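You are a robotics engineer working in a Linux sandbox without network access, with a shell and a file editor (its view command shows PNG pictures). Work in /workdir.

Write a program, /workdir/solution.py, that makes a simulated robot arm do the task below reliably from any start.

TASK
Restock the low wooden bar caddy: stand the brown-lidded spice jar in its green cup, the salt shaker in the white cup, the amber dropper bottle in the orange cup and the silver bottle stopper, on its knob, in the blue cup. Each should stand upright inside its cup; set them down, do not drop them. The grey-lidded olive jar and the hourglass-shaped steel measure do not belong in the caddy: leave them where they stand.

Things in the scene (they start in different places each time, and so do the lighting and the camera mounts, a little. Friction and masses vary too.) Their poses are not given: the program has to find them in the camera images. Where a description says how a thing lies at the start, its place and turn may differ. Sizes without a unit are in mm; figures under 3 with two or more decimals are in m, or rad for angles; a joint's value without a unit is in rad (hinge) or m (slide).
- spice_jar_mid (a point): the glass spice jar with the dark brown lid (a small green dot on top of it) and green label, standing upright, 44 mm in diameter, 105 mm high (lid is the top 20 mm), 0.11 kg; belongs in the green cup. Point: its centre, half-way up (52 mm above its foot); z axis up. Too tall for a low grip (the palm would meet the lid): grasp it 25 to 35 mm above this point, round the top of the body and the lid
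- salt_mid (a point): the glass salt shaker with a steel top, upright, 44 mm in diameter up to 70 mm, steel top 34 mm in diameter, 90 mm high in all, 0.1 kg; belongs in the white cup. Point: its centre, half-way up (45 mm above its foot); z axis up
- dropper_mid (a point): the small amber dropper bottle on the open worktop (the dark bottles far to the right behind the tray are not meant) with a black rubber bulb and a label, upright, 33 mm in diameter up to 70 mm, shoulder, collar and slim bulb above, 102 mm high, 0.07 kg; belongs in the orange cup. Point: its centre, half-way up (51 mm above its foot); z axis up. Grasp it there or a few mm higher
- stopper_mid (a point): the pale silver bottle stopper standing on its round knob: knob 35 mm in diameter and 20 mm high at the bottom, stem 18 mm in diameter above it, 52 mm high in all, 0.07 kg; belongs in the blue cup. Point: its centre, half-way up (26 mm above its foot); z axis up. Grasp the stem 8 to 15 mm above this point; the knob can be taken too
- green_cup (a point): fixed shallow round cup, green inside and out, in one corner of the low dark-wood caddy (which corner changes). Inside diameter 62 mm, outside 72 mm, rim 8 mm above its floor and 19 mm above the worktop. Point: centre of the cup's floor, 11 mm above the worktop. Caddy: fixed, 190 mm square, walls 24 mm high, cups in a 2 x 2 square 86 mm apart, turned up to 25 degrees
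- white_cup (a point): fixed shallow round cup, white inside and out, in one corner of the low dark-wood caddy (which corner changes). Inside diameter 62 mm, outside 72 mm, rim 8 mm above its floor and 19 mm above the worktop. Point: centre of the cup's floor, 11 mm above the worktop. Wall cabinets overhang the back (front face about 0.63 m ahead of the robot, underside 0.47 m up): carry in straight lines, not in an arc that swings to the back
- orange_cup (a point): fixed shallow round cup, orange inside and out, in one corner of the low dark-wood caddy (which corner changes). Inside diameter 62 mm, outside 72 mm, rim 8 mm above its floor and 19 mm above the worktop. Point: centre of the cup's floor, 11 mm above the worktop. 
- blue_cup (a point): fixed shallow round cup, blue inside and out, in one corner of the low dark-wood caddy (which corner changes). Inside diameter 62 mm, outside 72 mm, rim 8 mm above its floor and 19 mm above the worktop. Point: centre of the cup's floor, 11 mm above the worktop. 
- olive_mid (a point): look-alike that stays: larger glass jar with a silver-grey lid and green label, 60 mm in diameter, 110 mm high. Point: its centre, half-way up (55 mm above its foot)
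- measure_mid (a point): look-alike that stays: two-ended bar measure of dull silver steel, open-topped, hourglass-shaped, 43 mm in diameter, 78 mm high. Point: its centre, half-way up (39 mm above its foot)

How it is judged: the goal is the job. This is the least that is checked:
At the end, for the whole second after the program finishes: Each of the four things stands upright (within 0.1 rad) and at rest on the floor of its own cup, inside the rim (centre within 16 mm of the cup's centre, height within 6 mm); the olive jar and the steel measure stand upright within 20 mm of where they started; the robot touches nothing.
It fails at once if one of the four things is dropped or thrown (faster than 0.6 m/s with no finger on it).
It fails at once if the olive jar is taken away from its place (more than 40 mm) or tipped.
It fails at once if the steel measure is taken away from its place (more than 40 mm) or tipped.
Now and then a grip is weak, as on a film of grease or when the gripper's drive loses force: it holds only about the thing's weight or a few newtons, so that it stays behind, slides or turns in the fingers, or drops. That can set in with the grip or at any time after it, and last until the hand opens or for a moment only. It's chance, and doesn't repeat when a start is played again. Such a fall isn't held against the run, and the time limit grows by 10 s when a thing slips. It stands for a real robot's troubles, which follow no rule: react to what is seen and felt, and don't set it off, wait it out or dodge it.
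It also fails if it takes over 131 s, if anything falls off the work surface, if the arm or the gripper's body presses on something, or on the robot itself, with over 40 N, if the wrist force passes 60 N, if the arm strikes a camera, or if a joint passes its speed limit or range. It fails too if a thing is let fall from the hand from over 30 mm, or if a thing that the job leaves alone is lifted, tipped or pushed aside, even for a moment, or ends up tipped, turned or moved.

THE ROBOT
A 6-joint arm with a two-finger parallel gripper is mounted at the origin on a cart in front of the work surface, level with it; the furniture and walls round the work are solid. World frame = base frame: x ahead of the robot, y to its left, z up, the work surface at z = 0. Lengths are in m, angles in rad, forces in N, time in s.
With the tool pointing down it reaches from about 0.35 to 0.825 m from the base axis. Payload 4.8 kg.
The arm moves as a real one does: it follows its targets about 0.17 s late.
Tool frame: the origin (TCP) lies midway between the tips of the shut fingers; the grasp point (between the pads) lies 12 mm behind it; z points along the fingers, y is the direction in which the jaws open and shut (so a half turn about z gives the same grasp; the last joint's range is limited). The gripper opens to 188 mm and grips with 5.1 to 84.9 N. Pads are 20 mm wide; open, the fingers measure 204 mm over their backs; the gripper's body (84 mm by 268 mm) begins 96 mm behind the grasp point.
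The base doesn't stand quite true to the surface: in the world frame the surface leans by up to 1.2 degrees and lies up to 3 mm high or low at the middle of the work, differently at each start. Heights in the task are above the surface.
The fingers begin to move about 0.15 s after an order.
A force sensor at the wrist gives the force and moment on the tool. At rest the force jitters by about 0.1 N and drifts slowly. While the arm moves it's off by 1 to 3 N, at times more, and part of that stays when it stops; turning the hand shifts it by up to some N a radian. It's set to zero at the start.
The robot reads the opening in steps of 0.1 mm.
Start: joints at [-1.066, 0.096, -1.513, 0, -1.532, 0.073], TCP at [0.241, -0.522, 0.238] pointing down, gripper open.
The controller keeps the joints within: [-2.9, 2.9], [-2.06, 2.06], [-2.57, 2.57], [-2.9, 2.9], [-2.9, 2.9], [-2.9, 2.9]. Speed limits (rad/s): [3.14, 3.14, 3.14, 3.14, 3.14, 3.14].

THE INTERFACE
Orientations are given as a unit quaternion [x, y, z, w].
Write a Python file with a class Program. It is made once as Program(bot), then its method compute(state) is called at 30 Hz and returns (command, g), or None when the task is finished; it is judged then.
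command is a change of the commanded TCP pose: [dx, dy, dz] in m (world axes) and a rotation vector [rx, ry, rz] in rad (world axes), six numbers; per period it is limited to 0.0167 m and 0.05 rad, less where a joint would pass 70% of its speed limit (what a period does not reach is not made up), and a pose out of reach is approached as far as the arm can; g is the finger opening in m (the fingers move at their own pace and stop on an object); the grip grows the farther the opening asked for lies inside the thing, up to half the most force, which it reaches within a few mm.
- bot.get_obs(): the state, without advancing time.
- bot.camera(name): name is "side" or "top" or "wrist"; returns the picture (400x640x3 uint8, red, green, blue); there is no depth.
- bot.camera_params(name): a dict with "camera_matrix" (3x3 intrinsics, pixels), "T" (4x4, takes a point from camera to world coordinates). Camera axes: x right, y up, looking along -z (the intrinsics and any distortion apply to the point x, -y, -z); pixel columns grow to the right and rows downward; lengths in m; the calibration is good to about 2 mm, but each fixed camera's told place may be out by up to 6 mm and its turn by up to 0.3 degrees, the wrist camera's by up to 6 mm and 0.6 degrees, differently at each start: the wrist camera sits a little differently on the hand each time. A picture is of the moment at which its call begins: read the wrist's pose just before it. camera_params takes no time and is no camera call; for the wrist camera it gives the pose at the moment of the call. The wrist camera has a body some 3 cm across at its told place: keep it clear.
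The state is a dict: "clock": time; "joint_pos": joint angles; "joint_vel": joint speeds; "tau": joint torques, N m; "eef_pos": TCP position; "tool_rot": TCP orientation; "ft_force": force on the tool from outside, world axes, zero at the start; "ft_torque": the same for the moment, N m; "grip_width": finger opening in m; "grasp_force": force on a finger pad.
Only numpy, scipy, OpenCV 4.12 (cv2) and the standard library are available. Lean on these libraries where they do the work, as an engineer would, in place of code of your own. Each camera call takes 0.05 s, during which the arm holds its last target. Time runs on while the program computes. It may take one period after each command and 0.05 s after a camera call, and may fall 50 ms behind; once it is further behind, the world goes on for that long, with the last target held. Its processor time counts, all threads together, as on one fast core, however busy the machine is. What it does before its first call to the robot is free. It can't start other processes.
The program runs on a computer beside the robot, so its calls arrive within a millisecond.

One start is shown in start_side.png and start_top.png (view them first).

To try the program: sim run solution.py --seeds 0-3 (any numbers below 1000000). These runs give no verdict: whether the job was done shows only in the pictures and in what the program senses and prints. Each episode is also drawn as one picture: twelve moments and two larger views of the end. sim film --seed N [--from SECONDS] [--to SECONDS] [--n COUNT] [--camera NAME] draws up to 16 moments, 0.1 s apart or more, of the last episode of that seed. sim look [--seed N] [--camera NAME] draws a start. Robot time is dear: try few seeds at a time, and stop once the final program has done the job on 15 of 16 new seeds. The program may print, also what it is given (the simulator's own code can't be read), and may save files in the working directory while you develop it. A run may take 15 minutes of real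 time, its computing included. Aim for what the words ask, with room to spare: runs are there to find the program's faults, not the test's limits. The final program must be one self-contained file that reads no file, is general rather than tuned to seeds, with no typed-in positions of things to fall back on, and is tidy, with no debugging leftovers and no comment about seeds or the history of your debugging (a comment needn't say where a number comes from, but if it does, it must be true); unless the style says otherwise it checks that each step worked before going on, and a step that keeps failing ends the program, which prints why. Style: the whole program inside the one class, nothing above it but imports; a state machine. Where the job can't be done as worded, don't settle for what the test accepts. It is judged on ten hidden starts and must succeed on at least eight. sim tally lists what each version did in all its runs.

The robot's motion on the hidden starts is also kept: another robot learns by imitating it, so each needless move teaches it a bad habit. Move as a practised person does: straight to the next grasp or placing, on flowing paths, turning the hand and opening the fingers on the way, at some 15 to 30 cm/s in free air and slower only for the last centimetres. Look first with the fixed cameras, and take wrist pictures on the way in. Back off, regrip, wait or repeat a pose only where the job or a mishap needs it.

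View /workdir/start_side.png

View /workdir/start_top.png

```bash
cd /workdir; ls -la; sim --help; python3 -c "import cv2,scipy,numpy;print(cv2.__version__,scipy.__version__,numpy.__version__)"; nproc
```

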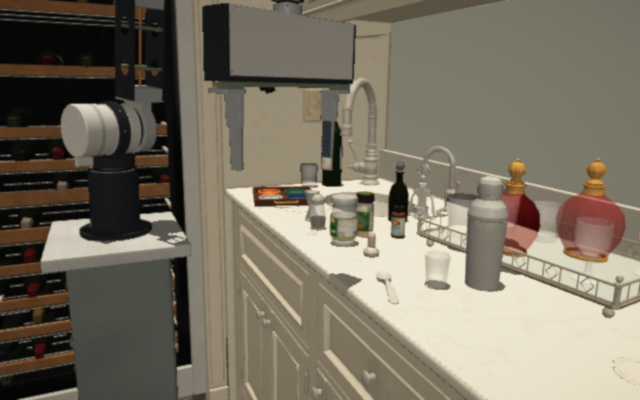

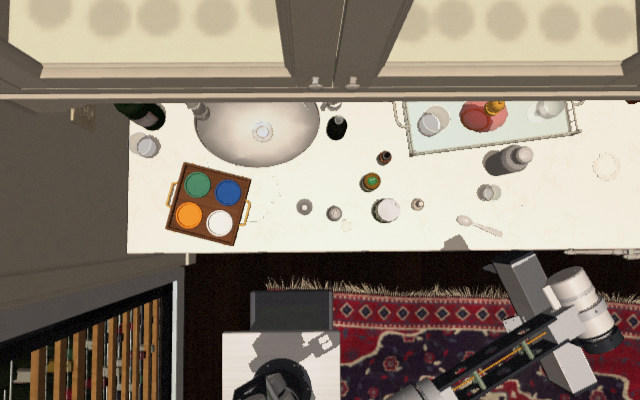

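```text
total 676
drwxr-xr-x  3 agent agent   4096 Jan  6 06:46 .
drwxr-xr-x 23 root  root    4096 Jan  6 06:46 ..
drwxr-xr-x  2 agent agent   4096 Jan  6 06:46 pics
-rw-r--r--  1 agent agent 275879 Jan  1  1970 start_side.png
-rw-r--r--  1 agent agent 399807 Jan  1  1970 start_top.png
usage: sim [-h] {run,look,film,tally} ...

positional arguments:
  {run,look,film,tally}

options:
  -h, --help            show this help message and exit
4.12.0 1.16.1 2.3.5
4
```

```bash
cd /workdir; for c in run look film tally; do sim $c --help; done; ls pics; for s in 1 2 3 4 5 6; do sim look --seed $s --camera top; done; sim look --seed 1 --camera wrist
```

```text
usage: sim run [-h] [--seeds SEEDS] [--film] program

positional arguments:
  program

options:
  -h, --help     show this help message and exit
  --seeds SEEDS
  --film
usage: sim look [-h] [--seed SEED] [--camera CAMERA]

options:
  -h, --help       show this help message and exit
  --seed SEED
  --camera CAMERA
usage: sim film [-h] [--seed SEED] [--from START] [--to STOP] [--n N]
                [--camera CAMERA]

options:
  -h, --help       show this help message and exit
  --seed SEED
  --from START
  --to STOP
  --n N
  --camera CAMERA
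usage: sim tally [-h] [program]

positional arguments:
  program

options:
  -h, --help  show this help message and exit
picture: /workdir/pics/look_1.png
picture: /workdir/pics/look_2.png
picture: /workdir/pics/look_3.png
picture: /workdir/pics/look_4.png
picture: /workdir/pics/look_5.png
picture: /workdir/pics/look_6.png
picture: /workdir/pics/look_7.png
```

```bash
cd /workdir; python3 -c "
import cv2,numpy as np
ims=[cv2.imread(f'pics/look_{i}.png') for i in range(1,8)]
print([i.shape for i in ims])
c=[cv2.resize(i[90:270,110:560],None,fx=2,fy=2,interpolation=cv2.INTER_CUBIC) for i in ims[:6]]
cv2.imwrite('m.png',np.vstack([np.hstack(c[i:i+2]) for i in (0,2,4)]))"
```

View /workdir/m.png

View /workdir/pics/look_7.png

```text
[(400, 640, 3), (400, 640, 3), (400, 640, 3), (400, 640, 3), (400, 640, 3), (400, 640, 3), (400, 640, 3)]
```

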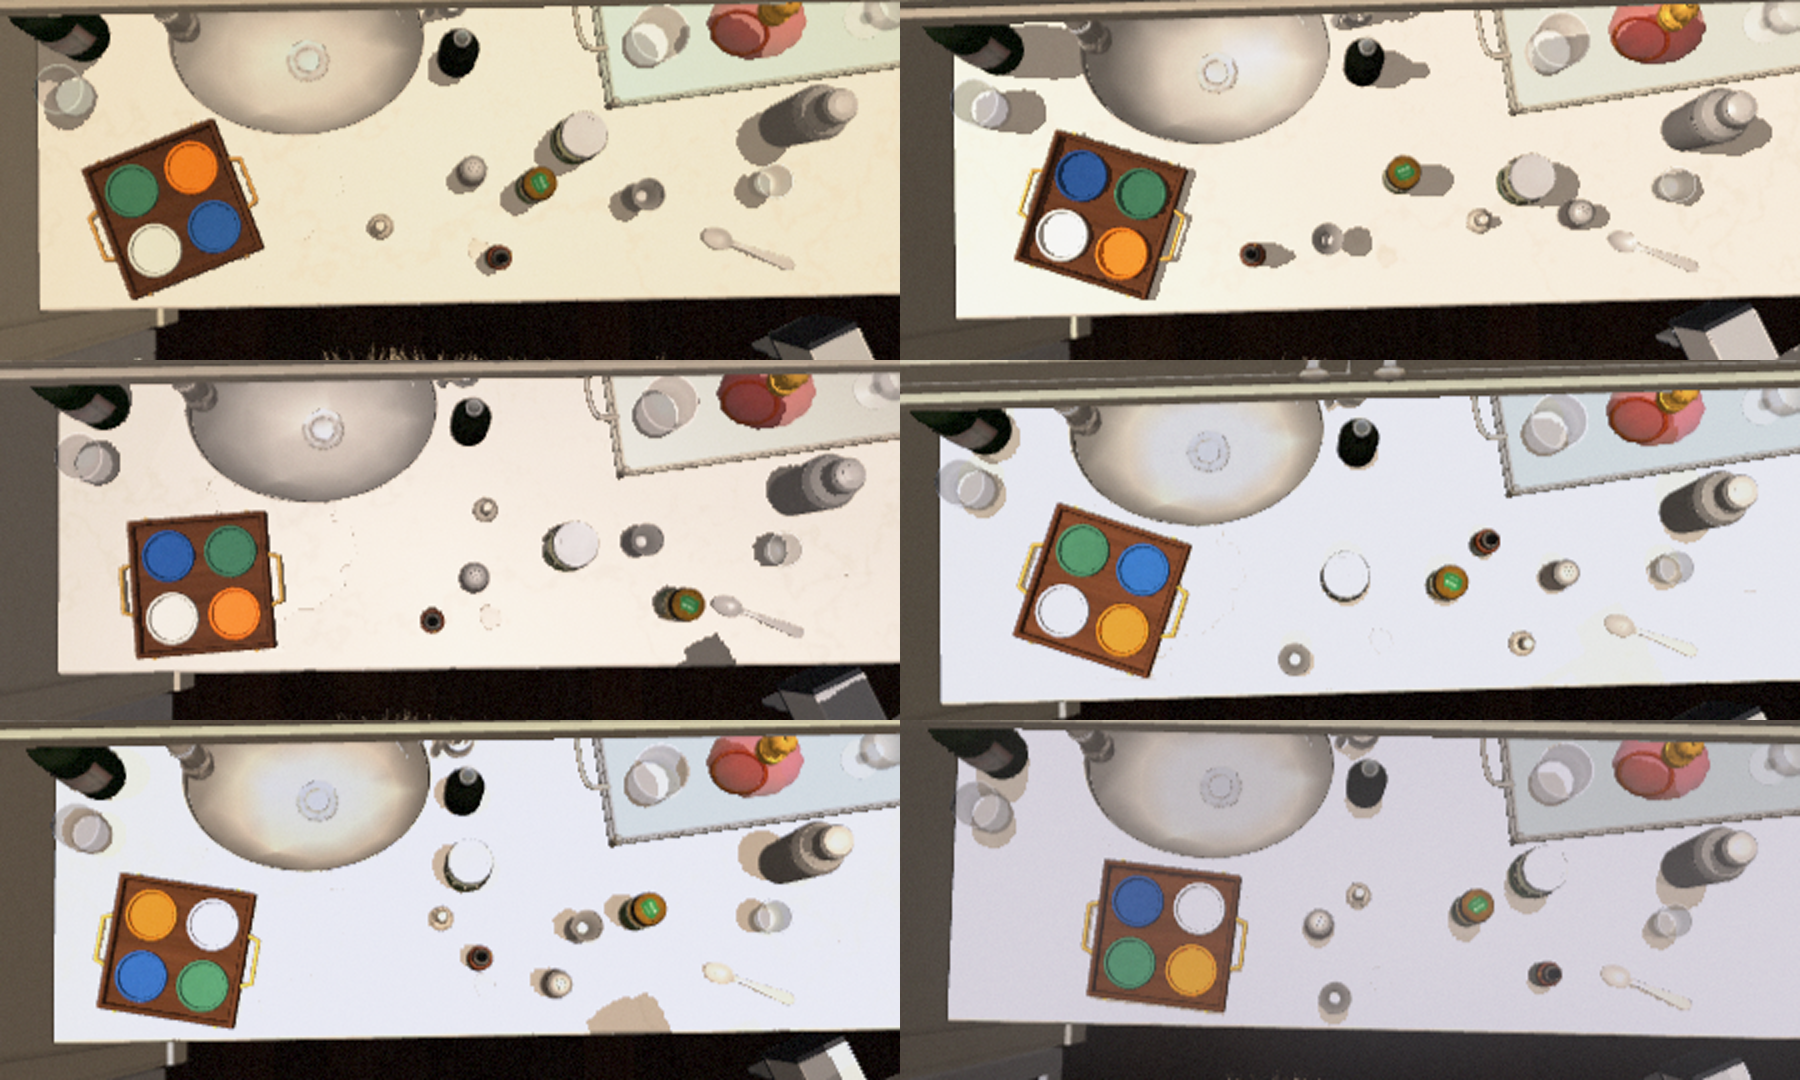

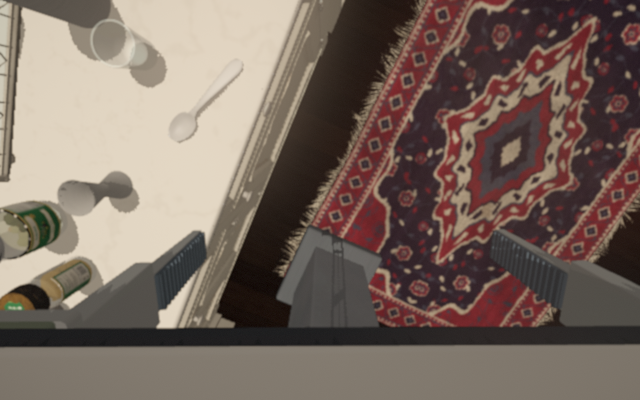

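```bash
cd /workdir; mkdir -p d; cat > grab.py <<'E'
import numpy as np, pickle, time, os
class Program:
    def __init__(s,bot): s.bot=bot
    def compute(s,st):
        d={'st':st}
        for n in ('top','side','wrist'):
            d[n+'_p']=s.bot.camera_params(n); d[n]=s.bot.camera(n)
        k=len([f for f in os.listdir('/workdir/d') if f.startswith('s_')])
        pickle.dump(d,open('/workdir/d/s_%d_%d.pkl'%(time.time()*1000,os.getpid()),'wb'))
        np.set_printoptions(precision=4,suppress=True)
        print(st); print([d[n+'_p'] for n in ('top','side','wrist')])
        return None
E
sim run grab.py --seeds 1-2; ls d
```

```text
seed 1: ran (1.45 s)
  peaks (forces smoothed over 0.04 s; joint_speed as a share of its limit): {'wrist_N': 2.18, 'joint_speed': 0.01}
  printed:
    {'clock': 0.0, 'joint_pos': array([-1.0697,  0.1009, -1.5195,  0.0045, -1.5282,  0.0731]), 'joint_vel': array([-0.0008, -0.0068,  0.0084, -0.005 ,  0.0033,  0.0012]), 'tau': array([  0.3598, -22.2426,  19.5801,  -1.1773,   0.0161,   0.0168]), 'eef_pos': array([ 0.2397, -0.5213,  0.2322]), 'tool_rot': array([ 0.8411, -0.5409, -0.002 , -0.0036]), 'ft_force': array([0., 0., 0.]), 'ft_torque': array([0.0097, 0.0065, 0.0037]), 'grasp_force': 0.0, 'grip_width': 0.188136}
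    [{'camera_matrix': array([[503.8222,   0.    , 315.6209],
           [  0.    , 503.8222, 195.7792],
           [  0.    ,   0.    ,   1.    ]]), 'T': array([[-0.0192,  0.9996, -0.0203,  0.4581],
           [-0.9998, -0.019 ,  0.0077, -0.0723],
           [ 0.0073,  0.0204,  0.9998,  1.3782],
           [ 0.    ,  0.    ,  0.    ,  1.    ]])}, {'camera_matrix': array([[501.3686,   0.    , 323.6506],
           [  0.    , 501.3686, 196.5774],
           [  0.    ,   0.    ,   1.    ]]), 'T': array([[ 0.9023,  0.1294, -0.4112, -0.0341],
           [-0.4304,  0.2147, -0.8767, -1.2428],
           [-0.0251,  0.9681,  0.2494,  0.379 ],
           [ 0.    ,  0.    ,  0.    ,  1.    ]])}, {'camera_matrix': array([[322.6188,   0.    , 317.1765],
           [  0.    , 322.6188, 199.9566],
           [  0.    ,   0.    ,   1.    ]]), 'T': array([[-0.9092,  0.404 ,  0.1013,  0.2929],
           [-0.4164, -0.8804, -0.227 , -0.5827],
           [-0.0026, -0.2486,  0.9686,  0.4348],
           [ 0.    ,  0.    ,  0.    ,  1.    ]])}]
seed 2: ran (1.45 s)
  peaks (forces smoothed over 0.04 s; joint_speed as a share of its limit): {'wrist_N': 0.09, 'joint_speed': 0.0}
  printed:
    {'clock': 0.0, 'joint_pos': array([-1.0624,  0.1013, -1.5133,  0.0046, -1.5287,  0.0735]), 'joint_vel': array([-0.0017, -0.0008,  0.0027, -0.0007,  0.0005, -0.0016]), 'tau': array([ -0.239 , -22.4179,  25.8255,  -1.218 ,  -0.3067,  -0.0128]), 'eef_pos': array([ 0.2446, -0.5215,  0.2353]), 'tool_rot': array([ 0.8429, -0.538 ,  0.0004, -0.0024]), 'ft_force': array([0., 0., 0.]), 'ft_torque': array([-0.0001,  0.0014,  0.0011]), 'grasp_force': 0.0, 'grip_width': 0.188136}
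    [{'camera_matrix': array([[503.8222,   0.    , 315.6209],
           [  0.    , 503.8222, 195.7792],
           [  0.    ,   0.    ,   1.    ]]), 'T': array([[-0.0294,  0.9976, -0.0625,  0.4166],
           [-0.9994, -0.0305, -0.0167, -0.1009],
           [-0.0185,  0.0619,  0.9979,  1.4052],
           [ 0.    ,  0.    ,  0.    ,  1.    ]])}, {'camera_matrix': array([[501.3686,   0.    , 323.6506],
           [  0.    , 501.3686, 196.5774],
           [  0.    ,   0.    ,   1.    ]]), 'T': array([[ 0.9047,  0.1016, -0.4137, -0.0365],
           [-0.4255,  0.1669, -0.8894, -1.2532],
           [-0.0214,  0.9807,  0.1942,  0.3452],
           [ 0.    ,  0.    ,  0.    ,  1.    ]])}, {'camera_matrix': array([[322.6188,   0.    , 317.1765],
           [  0.    , 322.6188, 199.9566],
           [  0.    ,   0.    ,   1.    ]]), 'T': array([[-0.9062,  0.4108,  0.1   ,  0.2977],
           [-0.4227, -0.8789, -0.2211, -0.5816],
           [-0.0029, -0.2426,  0.9701,  0.4388],
           [ 0.    ,  0.    ,  0.    ,  1.    ]])}]
2 run
s_1799218019262_975.pkl
s_1799218019583_976.pkl
```

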